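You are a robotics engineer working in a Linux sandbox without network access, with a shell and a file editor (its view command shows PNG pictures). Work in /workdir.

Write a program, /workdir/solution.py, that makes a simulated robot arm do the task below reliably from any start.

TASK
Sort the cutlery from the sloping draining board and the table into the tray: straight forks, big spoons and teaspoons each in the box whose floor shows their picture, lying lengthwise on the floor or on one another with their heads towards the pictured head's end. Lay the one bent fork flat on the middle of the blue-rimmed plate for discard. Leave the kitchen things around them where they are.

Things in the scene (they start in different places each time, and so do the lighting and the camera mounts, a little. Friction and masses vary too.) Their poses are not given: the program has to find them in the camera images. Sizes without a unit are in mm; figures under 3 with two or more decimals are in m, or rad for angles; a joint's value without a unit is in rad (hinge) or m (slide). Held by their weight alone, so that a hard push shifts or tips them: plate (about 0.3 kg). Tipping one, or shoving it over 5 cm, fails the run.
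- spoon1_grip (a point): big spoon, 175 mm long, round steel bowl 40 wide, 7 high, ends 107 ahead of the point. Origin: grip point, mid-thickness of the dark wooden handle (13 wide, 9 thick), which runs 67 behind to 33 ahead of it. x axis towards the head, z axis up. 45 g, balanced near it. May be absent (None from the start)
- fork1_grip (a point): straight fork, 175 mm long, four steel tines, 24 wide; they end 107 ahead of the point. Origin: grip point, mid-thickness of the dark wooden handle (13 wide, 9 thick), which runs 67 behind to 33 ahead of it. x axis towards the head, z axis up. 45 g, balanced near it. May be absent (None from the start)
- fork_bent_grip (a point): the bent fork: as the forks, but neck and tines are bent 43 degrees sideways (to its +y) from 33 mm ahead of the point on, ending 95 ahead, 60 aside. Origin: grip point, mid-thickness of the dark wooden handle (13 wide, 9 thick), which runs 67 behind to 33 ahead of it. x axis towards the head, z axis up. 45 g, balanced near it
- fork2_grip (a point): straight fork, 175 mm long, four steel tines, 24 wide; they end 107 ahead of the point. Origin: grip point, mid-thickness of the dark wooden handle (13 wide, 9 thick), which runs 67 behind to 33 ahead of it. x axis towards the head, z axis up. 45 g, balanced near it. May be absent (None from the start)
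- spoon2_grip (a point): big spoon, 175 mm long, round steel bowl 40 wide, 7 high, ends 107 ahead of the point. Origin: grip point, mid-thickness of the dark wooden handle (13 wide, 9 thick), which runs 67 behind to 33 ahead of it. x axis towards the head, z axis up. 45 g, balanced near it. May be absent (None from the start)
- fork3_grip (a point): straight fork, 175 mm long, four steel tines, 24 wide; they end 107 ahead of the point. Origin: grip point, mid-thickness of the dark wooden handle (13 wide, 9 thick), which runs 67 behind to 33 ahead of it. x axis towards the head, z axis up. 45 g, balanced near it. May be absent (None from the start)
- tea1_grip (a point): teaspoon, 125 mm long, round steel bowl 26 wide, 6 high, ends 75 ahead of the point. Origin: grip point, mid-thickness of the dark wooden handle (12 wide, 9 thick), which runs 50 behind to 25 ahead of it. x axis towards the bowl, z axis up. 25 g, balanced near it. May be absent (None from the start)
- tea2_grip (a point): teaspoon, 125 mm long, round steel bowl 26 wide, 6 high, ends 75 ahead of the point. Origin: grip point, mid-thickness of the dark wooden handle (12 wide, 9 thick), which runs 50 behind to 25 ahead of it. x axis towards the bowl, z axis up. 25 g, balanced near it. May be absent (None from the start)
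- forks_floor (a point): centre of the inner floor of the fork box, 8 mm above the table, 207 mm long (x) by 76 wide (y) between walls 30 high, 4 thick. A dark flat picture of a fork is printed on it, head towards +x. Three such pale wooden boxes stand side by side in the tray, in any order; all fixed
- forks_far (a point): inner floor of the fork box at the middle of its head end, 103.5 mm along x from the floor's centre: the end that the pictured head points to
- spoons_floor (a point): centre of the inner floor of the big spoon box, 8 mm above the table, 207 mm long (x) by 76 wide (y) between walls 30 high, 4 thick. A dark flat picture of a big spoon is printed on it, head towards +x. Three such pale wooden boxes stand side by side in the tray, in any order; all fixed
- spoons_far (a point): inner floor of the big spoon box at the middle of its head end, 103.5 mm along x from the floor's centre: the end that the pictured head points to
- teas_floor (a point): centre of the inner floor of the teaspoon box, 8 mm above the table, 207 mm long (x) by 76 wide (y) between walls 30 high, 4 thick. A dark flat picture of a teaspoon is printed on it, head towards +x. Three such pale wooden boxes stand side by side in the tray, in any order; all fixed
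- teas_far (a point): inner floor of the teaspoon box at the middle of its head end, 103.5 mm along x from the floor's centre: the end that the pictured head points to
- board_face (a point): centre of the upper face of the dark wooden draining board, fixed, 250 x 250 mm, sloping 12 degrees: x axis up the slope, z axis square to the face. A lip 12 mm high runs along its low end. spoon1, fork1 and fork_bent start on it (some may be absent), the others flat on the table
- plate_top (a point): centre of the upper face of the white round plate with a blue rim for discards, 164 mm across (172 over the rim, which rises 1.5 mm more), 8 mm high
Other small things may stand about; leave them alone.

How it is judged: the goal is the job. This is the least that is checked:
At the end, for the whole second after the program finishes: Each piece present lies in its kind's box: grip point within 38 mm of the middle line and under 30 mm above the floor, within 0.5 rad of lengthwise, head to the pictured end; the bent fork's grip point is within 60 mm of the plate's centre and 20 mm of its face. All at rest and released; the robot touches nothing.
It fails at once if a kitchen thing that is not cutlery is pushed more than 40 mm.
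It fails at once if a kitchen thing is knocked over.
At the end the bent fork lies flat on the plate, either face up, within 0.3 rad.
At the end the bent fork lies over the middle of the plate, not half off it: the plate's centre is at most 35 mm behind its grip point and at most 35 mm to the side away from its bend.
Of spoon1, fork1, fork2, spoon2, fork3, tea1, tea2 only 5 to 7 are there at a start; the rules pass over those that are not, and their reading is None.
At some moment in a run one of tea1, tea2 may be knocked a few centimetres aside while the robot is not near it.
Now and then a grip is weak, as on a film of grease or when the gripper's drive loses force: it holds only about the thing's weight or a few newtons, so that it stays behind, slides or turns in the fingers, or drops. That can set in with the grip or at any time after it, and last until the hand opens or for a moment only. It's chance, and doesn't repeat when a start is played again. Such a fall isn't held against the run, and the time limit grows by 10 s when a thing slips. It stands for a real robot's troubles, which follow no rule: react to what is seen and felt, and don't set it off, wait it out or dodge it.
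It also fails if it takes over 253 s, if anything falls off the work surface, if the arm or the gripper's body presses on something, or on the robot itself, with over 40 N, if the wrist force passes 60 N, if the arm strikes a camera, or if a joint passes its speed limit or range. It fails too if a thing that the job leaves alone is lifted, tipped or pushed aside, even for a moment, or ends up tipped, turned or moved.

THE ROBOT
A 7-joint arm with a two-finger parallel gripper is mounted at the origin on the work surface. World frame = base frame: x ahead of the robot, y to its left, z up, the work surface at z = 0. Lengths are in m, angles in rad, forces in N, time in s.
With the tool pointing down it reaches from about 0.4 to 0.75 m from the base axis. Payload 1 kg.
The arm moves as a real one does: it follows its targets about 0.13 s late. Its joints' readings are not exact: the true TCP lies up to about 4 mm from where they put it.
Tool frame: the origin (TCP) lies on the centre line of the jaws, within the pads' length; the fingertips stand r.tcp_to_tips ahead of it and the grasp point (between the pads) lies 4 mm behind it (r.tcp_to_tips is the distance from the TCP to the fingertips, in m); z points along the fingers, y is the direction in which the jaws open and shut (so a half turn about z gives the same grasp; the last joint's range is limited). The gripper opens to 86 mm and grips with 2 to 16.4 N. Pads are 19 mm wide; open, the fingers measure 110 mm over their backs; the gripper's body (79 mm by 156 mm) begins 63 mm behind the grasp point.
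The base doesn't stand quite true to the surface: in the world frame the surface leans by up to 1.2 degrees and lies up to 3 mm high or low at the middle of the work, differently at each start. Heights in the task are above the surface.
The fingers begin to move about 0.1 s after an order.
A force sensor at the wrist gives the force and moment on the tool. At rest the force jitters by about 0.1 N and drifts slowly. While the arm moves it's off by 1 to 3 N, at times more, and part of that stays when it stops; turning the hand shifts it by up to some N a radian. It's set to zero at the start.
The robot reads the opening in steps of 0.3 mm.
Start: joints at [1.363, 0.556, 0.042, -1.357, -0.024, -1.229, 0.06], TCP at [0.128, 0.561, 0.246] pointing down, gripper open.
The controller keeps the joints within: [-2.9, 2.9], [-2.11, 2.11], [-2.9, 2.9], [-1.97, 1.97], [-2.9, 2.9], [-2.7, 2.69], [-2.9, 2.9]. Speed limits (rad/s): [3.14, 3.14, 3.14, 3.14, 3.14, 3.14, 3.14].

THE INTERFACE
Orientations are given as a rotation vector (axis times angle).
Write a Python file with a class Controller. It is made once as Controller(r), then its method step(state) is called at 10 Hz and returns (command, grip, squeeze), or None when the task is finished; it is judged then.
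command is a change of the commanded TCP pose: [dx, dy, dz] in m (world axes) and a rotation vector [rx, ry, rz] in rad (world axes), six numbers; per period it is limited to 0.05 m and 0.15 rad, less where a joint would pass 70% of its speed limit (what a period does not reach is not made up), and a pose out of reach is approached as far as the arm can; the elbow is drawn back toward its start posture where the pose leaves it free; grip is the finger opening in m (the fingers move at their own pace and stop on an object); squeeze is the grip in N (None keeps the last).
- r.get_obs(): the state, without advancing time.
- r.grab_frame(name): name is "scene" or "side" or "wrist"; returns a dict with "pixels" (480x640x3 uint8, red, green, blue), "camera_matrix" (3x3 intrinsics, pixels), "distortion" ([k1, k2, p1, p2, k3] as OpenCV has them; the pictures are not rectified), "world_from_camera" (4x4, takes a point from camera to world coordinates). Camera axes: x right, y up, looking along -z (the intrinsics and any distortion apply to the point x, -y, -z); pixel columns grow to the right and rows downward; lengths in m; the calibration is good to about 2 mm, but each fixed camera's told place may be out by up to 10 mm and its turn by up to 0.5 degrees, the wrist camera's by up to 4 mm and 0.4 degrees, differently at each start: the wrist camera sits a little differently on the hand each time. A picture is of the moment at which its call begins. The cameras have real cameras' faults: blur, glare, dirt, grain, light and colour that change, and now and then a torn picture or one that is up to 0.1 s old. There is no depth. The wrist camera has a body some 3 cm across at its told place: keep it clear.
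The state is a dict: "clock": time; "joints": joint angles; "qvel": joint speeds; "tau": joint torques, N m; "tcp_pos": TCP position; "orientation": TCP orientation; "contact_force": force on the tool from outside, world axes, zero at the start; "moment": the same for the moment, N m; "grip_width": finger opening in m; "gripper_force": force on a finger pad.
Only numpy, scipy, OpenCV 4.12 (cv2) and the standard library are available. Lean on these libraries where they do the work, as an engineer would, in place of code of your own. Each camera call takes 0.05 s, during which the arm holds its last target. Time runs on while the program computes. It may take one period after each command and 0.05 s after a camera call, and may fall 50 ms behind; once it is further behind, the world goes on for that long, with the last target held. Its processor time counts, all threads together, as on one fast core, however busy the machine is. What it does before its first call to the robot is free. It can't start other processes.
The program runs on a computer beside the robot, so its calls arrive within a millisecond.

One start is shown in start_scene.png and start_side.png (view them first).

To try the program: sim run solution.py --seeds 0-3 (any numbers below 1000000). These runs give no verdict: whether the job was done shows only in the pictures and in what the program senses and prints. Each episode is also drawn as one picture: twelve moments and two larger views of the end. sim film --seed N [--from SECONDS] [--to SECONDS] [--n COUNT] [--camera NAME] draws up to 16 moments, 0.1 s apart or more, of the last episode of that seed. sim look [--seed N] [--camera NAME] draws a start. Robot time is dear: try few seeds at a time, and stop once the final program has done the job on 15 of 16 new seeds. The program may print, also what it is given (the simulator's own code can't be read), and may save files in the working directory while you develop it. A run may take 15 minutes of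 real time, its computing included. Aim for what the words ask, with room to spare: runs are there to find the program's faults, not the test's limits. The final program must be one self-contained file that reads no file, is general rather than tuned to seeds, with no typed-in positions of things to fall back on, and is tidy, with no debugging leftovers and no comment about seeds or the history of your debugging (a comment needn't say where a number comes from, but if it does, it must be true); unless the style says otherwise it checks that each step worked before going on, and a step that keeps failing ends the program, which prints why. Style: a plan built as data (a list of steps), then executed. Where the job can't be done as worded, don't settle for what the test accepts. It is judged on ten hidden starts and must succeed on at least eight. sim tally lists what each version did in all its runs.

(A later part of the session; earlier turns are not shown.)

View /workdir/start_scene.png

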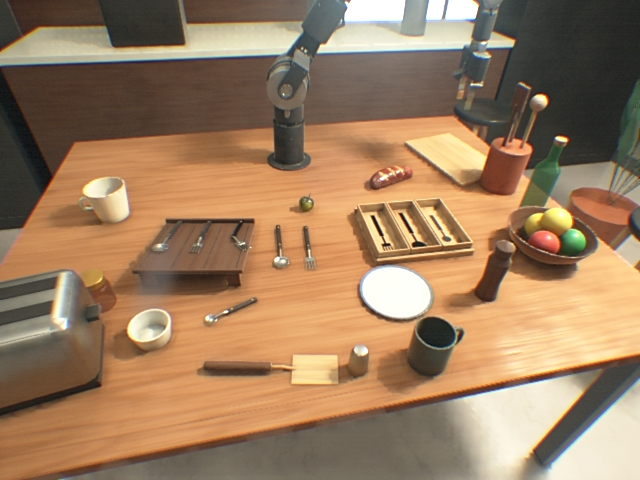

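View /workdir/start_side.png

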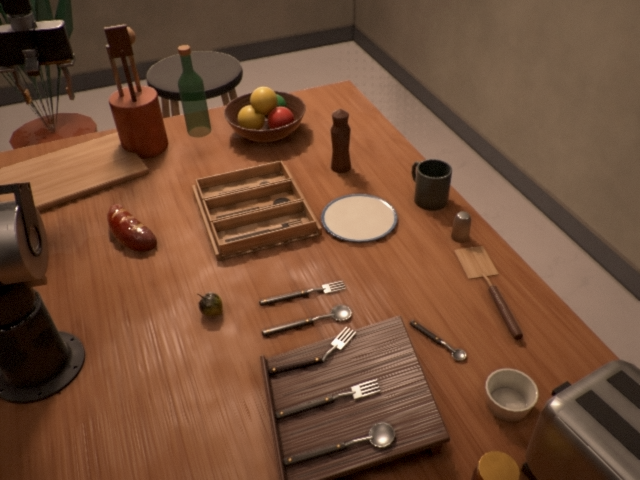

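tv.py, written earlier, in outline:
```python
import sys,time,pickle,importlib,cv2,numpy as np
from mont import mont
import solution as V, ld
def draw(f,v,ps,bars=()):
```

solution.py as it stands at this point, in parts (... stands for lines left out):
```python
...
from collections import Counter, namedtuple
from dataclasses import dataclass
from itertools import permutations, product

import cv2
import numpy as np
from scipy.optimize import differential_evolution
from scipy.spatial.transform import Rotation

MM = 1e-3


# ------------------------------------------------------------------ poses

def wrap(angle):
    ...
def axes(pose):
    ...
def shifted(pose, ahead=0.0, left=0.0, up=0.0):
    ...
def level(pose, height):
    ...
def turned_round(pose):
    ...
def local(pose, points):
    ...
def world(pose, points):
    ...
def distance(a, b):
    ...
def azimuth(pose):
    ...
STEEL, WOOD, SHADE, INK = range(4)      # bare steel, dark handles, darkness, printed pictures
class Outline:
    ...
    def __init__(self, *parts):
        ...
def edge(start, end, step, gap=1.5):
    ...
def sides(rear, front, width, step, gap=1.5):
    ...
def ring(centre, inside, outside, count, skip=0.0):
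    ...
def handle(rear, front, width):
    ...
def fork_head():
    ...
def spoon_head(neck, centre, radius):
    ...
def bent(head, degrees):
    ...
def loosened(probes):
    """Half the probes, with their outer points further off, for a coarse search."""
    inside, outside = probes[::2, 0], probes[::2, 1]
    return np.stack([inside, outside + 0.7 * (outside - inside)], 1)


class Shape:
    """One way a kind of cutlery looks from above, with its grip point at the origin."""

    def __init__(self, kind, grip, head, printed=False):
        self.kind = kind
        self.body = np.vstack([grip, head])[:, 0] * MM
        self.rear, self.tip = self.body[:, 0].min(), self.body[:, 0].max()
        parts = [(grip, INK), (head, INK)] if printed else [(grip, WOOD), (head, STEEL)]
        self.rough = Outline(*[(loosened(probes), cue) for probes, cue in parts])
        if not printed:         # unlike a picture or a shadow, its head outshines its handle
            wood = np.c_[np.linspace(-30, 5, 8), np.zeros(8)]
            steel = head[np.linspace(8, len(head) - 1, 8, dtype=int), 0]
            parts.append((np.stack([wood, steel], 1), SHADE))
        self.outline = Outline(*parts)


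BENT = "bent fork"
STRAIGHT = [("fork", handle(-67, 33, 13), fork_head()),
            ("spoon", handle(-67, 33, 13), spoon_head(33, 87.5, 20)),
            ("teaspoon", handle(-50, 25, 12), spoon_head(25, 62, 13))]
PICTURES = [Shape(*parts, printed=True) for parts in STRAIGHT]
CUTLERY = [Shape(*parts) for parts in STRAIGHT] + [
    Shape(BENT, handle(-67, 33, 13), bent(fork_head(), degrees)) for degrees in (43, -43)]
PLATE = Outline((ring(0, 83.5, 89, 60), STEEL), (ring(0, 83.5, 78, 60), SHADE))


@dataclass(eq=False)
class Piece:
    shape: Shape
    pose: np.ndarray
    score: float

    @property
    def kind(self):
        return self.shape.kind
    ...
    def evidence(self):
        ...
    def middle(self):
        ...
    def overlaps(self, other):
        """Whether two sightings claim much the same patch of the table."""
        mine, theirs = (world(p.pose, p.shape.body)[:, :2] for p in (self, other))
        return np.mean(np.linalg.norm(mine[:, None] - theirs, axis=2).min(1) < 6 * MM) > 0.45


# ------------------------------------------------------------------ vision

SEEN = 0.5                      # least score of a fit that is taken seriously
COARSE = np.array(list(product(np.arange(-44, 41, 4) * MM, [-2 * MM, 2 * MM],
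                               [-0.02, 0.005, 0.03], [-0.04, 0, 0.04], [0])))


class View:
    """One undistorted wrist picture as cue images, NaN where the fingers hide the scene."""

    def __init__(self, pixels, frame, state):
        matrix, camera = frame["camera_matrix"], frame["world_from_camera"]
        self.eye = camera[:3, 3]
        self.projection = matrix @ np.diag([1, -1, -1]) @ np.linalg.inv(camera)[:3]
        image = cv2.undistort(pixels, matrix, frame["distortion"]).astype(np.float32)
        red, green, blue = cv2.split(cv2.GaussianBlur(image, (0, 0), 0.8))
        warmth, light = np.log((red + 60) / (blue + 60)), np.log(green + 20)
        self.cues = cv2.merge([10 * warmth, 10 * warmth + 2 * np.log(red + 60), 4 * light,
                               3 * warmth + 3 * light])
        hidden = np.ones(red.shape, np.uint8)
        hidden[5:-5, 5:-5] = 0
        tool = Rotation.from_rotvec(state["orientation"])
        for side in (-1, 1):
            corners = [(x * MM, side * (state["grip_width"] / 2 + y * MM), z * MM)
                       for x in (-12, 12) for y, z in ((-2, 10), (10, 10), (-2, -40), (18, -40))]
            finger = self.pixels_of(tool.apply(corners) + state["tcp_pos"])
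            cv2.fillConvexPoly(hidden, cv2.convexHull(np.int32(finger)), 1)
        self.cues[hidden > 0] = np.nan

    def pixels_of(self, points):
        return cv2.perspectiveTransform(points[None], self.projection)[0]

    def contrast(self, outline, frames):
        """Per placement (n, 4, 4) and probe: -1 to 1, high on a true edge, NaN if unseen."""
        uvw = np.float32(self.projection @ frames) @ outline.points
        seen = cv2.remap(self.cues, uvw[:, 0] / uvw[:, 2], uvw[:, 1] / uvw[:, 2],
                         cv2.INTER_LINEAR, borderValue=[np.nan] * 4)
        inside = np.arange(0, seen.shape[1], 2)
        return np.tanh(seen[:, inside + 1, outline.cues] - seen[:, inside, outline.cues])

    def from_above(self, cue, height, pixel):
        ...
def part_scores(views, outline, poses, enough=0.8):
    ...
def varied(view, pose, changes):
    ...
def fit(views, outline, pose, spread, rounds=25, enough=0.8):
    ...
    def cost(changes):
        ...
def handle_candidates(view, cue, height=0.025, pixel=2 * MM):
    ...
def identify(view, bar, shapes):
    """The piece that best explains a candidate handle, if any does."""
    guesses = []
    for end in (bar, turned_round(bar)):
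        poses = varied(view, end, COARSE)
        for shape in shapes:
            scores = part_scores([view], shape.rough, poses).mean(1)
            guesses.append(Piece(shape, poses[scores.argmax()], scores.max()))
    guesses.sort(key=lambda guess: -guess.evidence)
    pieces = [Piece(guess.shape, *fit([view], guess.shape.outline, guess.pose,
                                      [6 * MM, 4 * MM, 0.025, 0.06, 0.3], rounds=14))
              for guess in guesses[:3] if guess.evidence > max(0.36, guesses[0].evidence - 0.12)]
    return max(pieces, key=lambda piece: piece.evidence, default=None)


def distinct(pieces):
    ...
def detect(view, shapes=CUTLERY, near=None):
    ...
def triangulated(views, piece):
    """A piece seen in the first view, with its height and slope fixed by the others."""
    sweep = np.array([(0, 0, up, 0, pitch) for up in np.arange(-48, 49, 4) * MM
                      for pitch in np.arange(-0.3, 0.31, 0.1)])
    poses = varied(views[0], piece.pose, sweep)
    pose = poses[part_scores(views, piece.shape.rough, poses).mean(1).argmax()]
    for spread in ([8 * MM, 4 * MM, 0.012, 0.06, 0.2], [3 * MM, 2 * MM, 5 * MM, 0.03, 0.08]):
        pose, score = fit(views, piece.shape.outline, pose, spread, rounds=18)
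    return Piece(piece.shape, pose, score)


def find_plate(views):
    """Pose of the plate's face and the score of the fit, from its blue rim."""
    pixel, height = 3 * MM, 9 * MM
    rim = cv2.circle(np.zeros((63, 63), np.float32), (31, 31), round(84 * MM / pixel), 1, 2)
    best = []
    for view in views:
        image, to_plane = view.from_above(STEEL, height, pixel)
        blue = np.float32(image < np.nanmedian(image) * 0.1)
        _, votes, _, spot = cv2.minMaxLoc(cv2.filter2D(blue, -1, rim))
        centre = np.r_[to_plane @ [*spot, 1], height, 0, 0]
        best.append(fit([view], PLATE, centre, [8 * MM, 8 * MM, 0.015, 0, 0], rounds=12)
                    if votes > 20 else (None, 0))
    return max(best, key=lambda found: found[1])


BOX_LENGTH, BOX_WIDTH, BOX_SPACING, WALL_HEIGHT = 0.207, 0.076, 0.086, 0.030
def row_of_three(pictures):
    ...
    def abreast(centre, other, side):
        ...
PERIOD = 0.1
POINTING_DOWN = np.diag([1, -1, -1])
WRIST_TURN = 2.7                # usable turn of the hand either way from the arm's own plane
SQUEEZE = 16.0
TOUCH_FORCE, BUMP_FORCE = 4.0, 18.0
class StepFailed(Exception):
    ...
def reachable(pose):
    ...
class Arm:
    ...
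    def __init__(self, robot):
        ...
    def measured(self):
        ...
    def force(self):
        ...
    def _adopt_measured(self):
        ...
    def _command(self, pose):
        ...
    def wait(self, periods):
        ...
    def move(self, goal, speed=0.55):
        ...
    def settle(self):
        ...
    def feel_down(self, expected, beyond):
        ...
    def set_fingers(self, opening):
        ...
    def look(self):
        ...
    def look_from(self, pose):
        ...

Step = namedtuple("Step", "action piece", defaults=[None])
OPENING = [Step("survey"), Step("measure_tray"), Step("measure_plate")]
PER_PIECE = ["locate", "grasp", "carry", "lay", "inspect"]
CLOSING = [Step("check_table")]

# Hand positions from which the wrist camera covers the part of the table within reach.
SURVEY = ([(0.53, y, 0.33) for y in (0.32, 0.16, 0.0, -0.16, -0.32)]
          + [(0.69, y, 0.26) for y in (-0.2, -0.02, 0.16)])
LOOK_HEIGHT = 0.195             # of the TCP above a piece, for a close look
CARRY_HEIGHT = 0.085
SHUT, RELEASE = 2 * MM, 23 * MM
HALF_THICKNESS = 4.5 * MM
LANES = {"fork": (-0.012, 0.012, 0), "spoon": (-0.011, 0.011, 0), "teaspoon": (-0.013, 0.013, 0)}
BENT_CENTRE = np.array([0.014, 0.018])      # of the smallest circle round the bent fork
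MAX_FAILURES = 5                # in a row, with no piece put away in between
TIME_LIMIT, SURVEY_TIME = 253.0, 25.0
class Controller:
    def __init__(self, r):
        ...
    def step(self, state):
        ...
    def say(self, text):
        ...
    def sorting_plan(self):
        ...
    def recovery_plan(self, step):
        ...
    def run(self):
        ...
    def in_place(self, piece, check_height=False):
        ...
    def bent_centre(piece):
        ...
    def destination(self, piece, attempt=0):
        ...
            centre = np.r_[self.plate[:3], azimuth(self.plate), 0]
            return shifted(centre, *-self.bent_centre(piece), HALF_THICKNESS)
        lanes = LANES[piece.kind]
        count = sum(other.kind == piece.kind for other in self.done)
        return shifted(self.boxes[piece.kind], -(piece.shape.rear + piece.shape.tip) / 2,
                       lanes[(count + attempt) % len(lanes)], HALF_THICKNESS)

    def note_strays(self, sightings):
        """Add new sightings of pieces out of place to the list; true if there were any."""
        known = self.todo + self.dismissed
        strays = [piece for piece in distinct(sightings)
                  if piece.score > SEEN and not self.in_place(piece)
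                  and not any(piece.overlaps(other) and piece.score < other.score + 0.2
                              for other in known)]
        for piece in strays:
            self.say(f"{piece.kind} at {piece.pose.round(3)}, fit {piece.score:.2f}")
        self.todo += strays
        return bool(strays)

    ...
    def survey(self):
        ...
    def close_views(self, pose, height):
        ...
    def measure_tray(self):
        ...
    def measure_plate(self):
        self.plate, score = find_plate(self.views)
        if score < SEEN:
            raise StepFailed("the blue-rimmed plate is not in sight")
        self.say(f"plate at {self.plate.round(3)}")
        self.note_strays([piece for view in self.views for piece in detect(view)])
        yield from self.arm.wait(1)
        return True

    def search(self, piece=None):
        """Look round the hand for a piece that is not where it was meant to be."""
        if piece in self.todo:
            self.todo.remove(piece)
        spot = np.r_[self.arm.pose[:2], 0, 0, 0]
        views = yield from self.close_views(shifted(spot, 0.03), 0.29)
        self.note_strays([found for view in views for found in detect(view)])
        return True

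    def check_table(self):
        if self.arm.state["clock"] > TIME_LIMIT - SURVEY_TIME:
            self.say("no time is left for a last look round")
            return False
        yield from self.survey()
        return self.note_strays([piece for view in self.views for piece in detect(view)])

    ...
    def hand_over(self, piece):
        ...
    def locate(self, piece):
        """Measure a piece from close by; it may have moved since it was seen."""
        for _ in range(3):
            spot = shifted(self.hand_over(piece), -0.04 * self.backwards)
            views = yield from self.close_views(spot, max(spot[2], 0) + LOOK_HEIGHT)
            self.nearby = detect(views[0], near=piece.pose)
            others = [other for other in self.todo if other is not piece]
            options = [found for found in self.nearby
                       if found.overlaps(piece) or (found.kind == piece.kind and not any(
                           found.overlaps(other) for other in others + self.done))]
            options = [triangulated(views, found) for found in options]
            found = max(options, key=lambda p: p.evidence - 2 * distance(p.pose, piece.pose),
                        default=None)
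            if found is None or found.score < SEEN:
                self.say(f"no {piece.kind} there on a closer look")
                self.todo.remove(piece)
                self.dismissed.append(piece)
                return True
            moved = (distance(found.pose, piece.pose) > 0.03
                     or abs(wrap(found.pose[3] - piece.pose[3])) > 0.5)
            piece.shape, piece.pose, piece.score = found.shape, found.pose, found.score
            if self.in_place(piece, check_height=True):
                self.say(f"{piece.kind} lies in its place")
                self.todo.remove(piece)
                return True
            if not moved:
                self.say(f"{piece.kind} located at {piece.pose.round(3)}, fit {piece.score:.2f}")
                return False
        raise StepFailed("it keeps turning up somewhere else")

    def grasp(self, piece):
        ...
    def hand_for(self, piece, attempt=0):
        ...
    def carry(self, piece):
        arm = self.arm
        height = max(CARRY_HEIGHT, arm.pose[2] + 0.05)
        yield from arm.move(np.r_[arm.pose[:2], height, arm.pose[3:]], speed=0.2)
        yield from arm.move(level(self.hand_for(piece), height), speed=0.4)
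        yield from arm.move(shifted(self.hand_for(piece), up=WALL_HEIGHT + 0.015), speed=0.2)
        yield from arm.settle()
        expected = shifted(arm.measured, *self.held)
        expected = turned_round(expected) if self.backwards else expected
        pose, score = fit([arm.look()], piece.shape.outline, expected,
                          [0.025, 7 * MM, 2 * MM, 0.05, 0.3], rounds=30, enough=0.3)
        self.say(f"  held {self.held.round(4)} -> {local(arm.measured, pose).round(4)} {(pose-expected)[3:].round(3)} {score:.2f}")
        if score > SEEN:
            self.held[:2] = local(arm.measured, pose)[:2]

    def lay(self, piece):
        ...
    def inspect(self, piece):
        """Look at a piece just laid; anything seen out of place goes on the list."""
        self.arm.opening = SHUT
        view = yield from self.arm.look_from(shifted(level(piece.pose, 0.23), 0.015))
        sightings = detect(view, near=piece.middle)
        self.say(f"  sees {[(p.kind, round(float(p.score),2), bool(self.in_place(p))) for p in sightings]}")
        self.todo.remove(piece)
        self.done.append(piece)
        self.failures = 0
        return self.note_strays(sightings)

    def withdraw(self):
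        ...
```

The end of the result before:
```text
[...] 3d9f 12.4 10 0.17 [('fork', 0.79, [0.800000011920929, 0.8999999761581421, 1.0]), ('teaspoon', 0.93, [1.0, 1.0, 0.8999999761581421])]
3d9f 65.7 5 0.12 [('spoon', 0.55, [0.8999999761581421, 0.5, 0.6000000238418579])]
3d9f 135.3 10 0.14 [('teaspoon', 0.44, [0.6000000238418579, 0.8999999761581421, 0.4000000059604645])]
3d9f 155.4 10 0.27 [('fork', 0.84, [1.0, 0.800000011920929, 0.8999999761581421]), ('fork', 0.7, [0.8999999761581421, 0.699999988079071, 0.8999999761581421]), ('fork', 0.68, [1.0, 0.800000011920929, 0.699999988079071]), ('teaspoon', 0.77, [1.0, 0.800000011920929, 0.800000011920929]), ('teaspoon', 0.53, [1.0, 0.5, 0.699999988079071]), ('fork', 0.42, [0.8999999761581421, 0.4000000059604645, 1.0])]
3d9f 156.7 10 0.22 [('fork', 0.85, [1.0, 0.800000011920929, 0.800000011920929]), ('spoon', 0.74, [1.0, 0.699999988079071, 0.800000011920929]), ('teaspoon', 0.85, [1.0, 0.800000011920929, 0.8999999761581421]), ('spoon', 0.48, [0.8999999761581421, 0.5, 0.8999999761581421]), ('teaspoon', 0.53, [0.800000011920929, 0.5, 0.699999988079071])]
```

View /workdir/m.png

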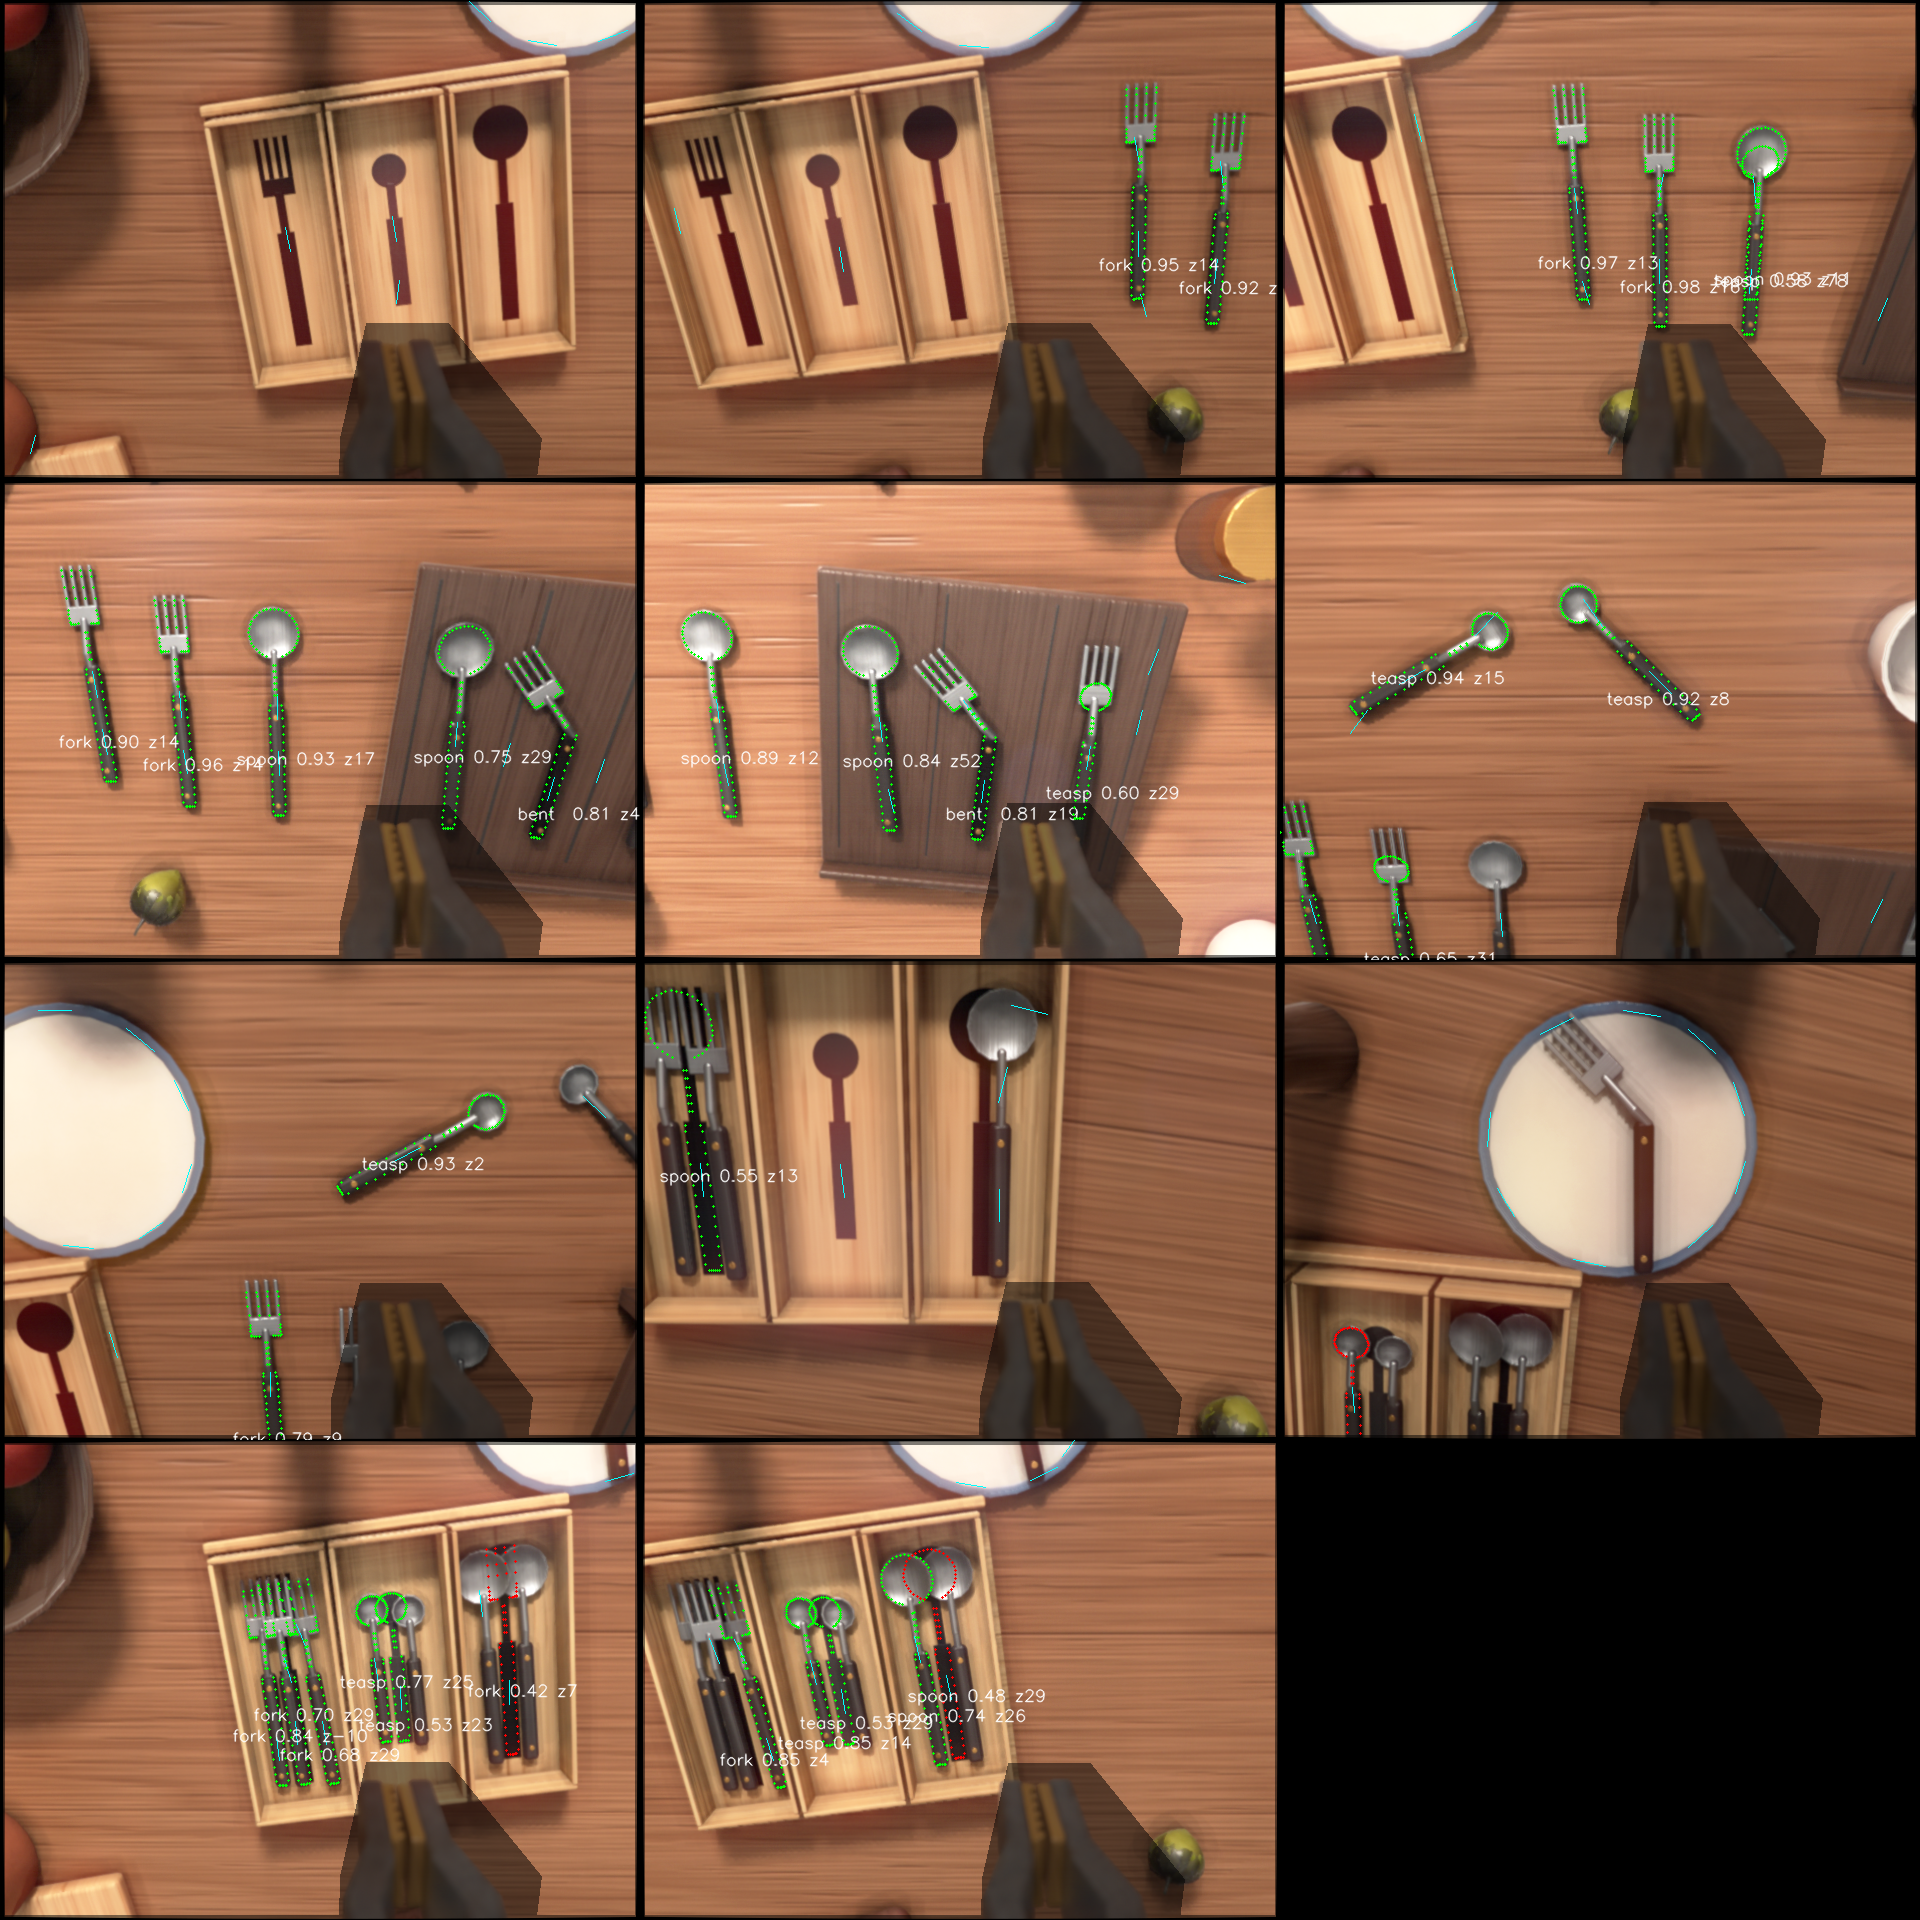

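```bash
cd /workdir; python3 - <<'E'
s=open('solution.py').read()
def rep(a,b,n=1):
    global s
    assert s.count(a)>=1,a
    s=s.replace(a,b)
rep('''    score: float

''','''    score: float
    view: "View"                # the one it was seen in

''')
rep('''        """Whether two sightings claim much the same patch of the table."""
        mine, theirs = (world(p.pose, p.shape.body)[:, :2] for p in (self, other))
        return np.mean(np.linalg.norm(mine[:, None] - theirs, axis=2).min(1) < 6 * MM) > 0.45
''','''        """Whether this sighting claims much of the same patch of its view as another."""
        mine, theirs = (self.view.pixels_of(world(p.pose, p.shape.body)) for p in (self, other))
        gaps = cdist(mine, theirs).min(1) * self.view.pixel_size(self.pose)
        return np.mean(gaps < 6 * MM) > 0.45
''')
rep('from scipy.spatial.tr','from scipy.spatial.distance import cdist\nfrom scipy.spatial.tr')
rep('''        self.eye = camera[:3, 3]
''','''        self.eye, self.focal_length = camera[:3, 3], matrix[0, 0]
''')
rep('''    def contrast(self''','''    def pixel_size(self, pose):
        return np.linalg.norm(pose[:3] - self.eye) / self.focal_length

    def allow_for(self, plate):
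        """The plate is as colourless as steel, so on it cutlery is told by brightness."""
        rim = world(plate, ring(0, 81, 81, 40)[:, 0] * MM)
        face = np.zeros(self.cues.shape[:2], np.uint8)
        cv2.fillConvexPoly(face, np.int32(self.pixels_of(rim)), 1)
        face = (face > 0) & np.isfinite(self.cues[..., SHADE])
        self.cues[face, STEEL] = self.cues[face, WOOD] = self.cues[face, SHADE] - 18
        self.cues[face, WOOD] += 11

    def contrast(self''')
rep('Piece(shape, poses[scores.argmax()], scores.max())','Piece(shape, poses[scores.argmax()], scores.max(), view)')
rep('rounds=14))','rounds=14), view)')
rep('Piece(piece.shape, pose, score)','Piece(piece.shape, pose, score, views[0])')
rep("piece.shape, piece.pose, piece.score = found.shape, found.pose, found.score","vars(piece).update(vars(found))")
rep("found.overlaps(piece) or","piece.overlaps(found) or")
rep("found.overlaps(other) for other in others + self.done","found.overlaps(other) or other.overlaps(found) for other in others + self.done")
rep('''def find_plate(views):
    """Pose of the plate's face and the score of the fit, from its blue rim."""
    pixel, height = 3 * MM, 9 * MM
''','''def find_plate(views, height):
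    """Pose of the plate's face and the score of the fit, from its blue rim."""
    pixel = 3 * MM
''')
rep('[8 * MM, 8 * MM, 0.015, 0, 0]','[8 * MM, 8 * MM, 0, 0, 0]')
rep('ring(0, 83.5, 89, 60), STEEL), (ring(0, 83.5, 78, 60)','ring(0, 83, 87, 60), STEEL), (ring(0, 82, 78, 60)')
rep('find_plate(self.views)','find_plate(self.views, self.boxes["fork"][2])')
rep('''SURVEY = ([(0.53, y, 0.33) for y in (0.32, 0.16, 0.0, -0.16, -0.32)]''','''SURVEY = ([(0.51, y, 0.33) for y in (0.32, 0.16, 0.0, -0.14, -0.28, -0.4)]''')
rep('''[piece for view in self.views for piece in detect(view)]''','self.cutlery_in(self.views)')
rep('''[found for view in views for found in detect(view)]''','self.cutlery_in(views)')
rep('detect(views[0], near=piece.pose)','self.cutlery_in(views[:1], piece.pose)\n            views[1].allow_for(self.plate)')
rep('detect(view, near=piece.middle)','self.cutlery_in([view], piece.middle)')
rep('''    def note_strays(''','''    def cutlery_in(self, views, near=None):
        for view in views:
            view.allow_for(self.plate)
        return distinct([piece for view in views for piece in detect(view, near=near)])

    def in_tray(self, pose):
        return any(np.all(abs(local(box, pose)[:2]) < [BOX_LENGTH / 2, BOX_SPACING / 2])
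                   for box in self.boxes.values())

    def note_strays(''')
rep('''note_strays(self, sightings):''','note_strays(self, sightings, missing=None):')
rep('''for piece in distinct(sightings)
                  if piece.score > SEEN and not self.in_place(piece)''','''for piece in sightings
                  if piece.score > (CLEAR if self.in_tray(piece.pose) and piece.kind != missing
                                    else SEEN) and not self.in_place(piece)''')
rep('''        self.note_strays(self.cutlery_in(views))''','''        self.note_strays(self.cutlery_in(views), piece and piece.kind)''')
rep('''COARSE = np''','''CLEAR = 0.7                     # least score that a heap of cutlery does not reach by chance
COARSE = np''')
a=s.index('        expected = shifted(arm.measured, *self.held)'); b=s.index('    def lay(')
s=s[:a]+'''        self.check_hold(piece)

    def check_hold(self, piece):
        """Correct where the piece sits in the hand by the rivet in sight, if it is face up."""
        hand = self.arm.measured
        rivet = -piece.shape.rivets[0] if self.backwards else piece.shape.rivets[1]
        changes = np.array(list(product(np.arange(-16, 31) * MM, np.arange(-7, 8) * MM)))
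        poses = np.tile(hand, (len(changes), 1))
        poses[:, :3] = world(shifted(hand, *self.held + [rivet, 0, HALF_THICKNESS]), changes)
        scores = part_scores([self.arm.look()], RIVET, poses).min(1)
        self.say(f"  held {self.held.round(4)} {changes[scores.argmax()]} {scores.max():.2f}")
        if scores.max() > CLEAR:
            self.held[:2] += changes[scores >= scores.max() - 0.05].mean(0)

'''+s[b:]
rep('''        parts = [(grip, INK)''','''        self.rivets = np.array([grip[:, 0, 0].min() + 10.5, grip[:, 0, 0].max() - 10]) * MM
        parts = [(grip, INK)''')
rep('''

@dataclass''','''
RIVET = Outline((ring(0, 4, 1, 12), STEEL), (ring(0, 4, 1, 12), SHADE))     # the wood round one


@dataclass''')
open('solution.py','w').write(s)
E
cat > t2.py <<'E'
from tv import *
np.set_printoptions(suppress=True,precision=3)
print([s.rivets for s in V.CUTLERY])
fs=frames("3d9f:t<14"); vs=[V.View(f['pixels'],f,f['st']) for f in fs]
plate,sc=V.find_plate(vs,.009); print(plate,sc)
ims=[]
for f in frames("3d9f:135<t<136 or 163<t<165"):
    v=V.View(f['pixels'],f,f['st']); print(np.nanmedian(v.cues,(0,1)),V.find_plate([v],.009)); v.allow_for(plate); ps=V.detect(v); ims.append(draw(f,v,ps)); print([(p.kind,p.score,V.part_scores([v],p.shape.outline,p.pose)) for p in ps])
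    for k in (0,1): ims.append(cv2.cvtColor(np.uint8(np.clip(np.nan_to_num(v.cues[...,k]-11*k)*25+60,0,255)),cv2.COLOR_GRAY2BGR))
cv2.imwrite('m.png',mont(ims))
E
python3 t2.py
```

View /workdir/m.png

```text
[array([-0.055,  0.021]), array([-0.055,  0.021]), array([-0.038,  0.013]), array([-0.055,  0.021]), array([-0.055,  0.021])]
[0.693 0.167 0.009 0.    0.   ] 0.6894751
[ 4.613 15.037 18.601 15.34 ] (array([0.693, 0.164, 0.009, 0.   , 0.   ]), np.float32(0.6326105))
[('bent fork', np.float32(0.7191032), array([[0.951, 0.719, 0.961]], dtype=float32))]
[ 4.882 15.524 18.969 15.671] (array([0.692, 0.166, 0.009, 0.   , 0.   ]), np.float32(0.6181188))
[('bent fork', np.float32(0.6624607), array([[0.867, 0.662, 0.953]], dtype=float32)), ('teaspoon', np.float32(0.55351686), array([[0.589, 0.554, 0.73 ]], dtype=float32))]
[ 4.631 15.16  18.727 15.435] (array([0.694, 0.164, 0.009, 0.   , 0.   ]), np.float32(0.63656557))
[('bent fork', np.float32(0.7209271), array([[0.956, 0.721, 0.941]], dtype=float32))]
```

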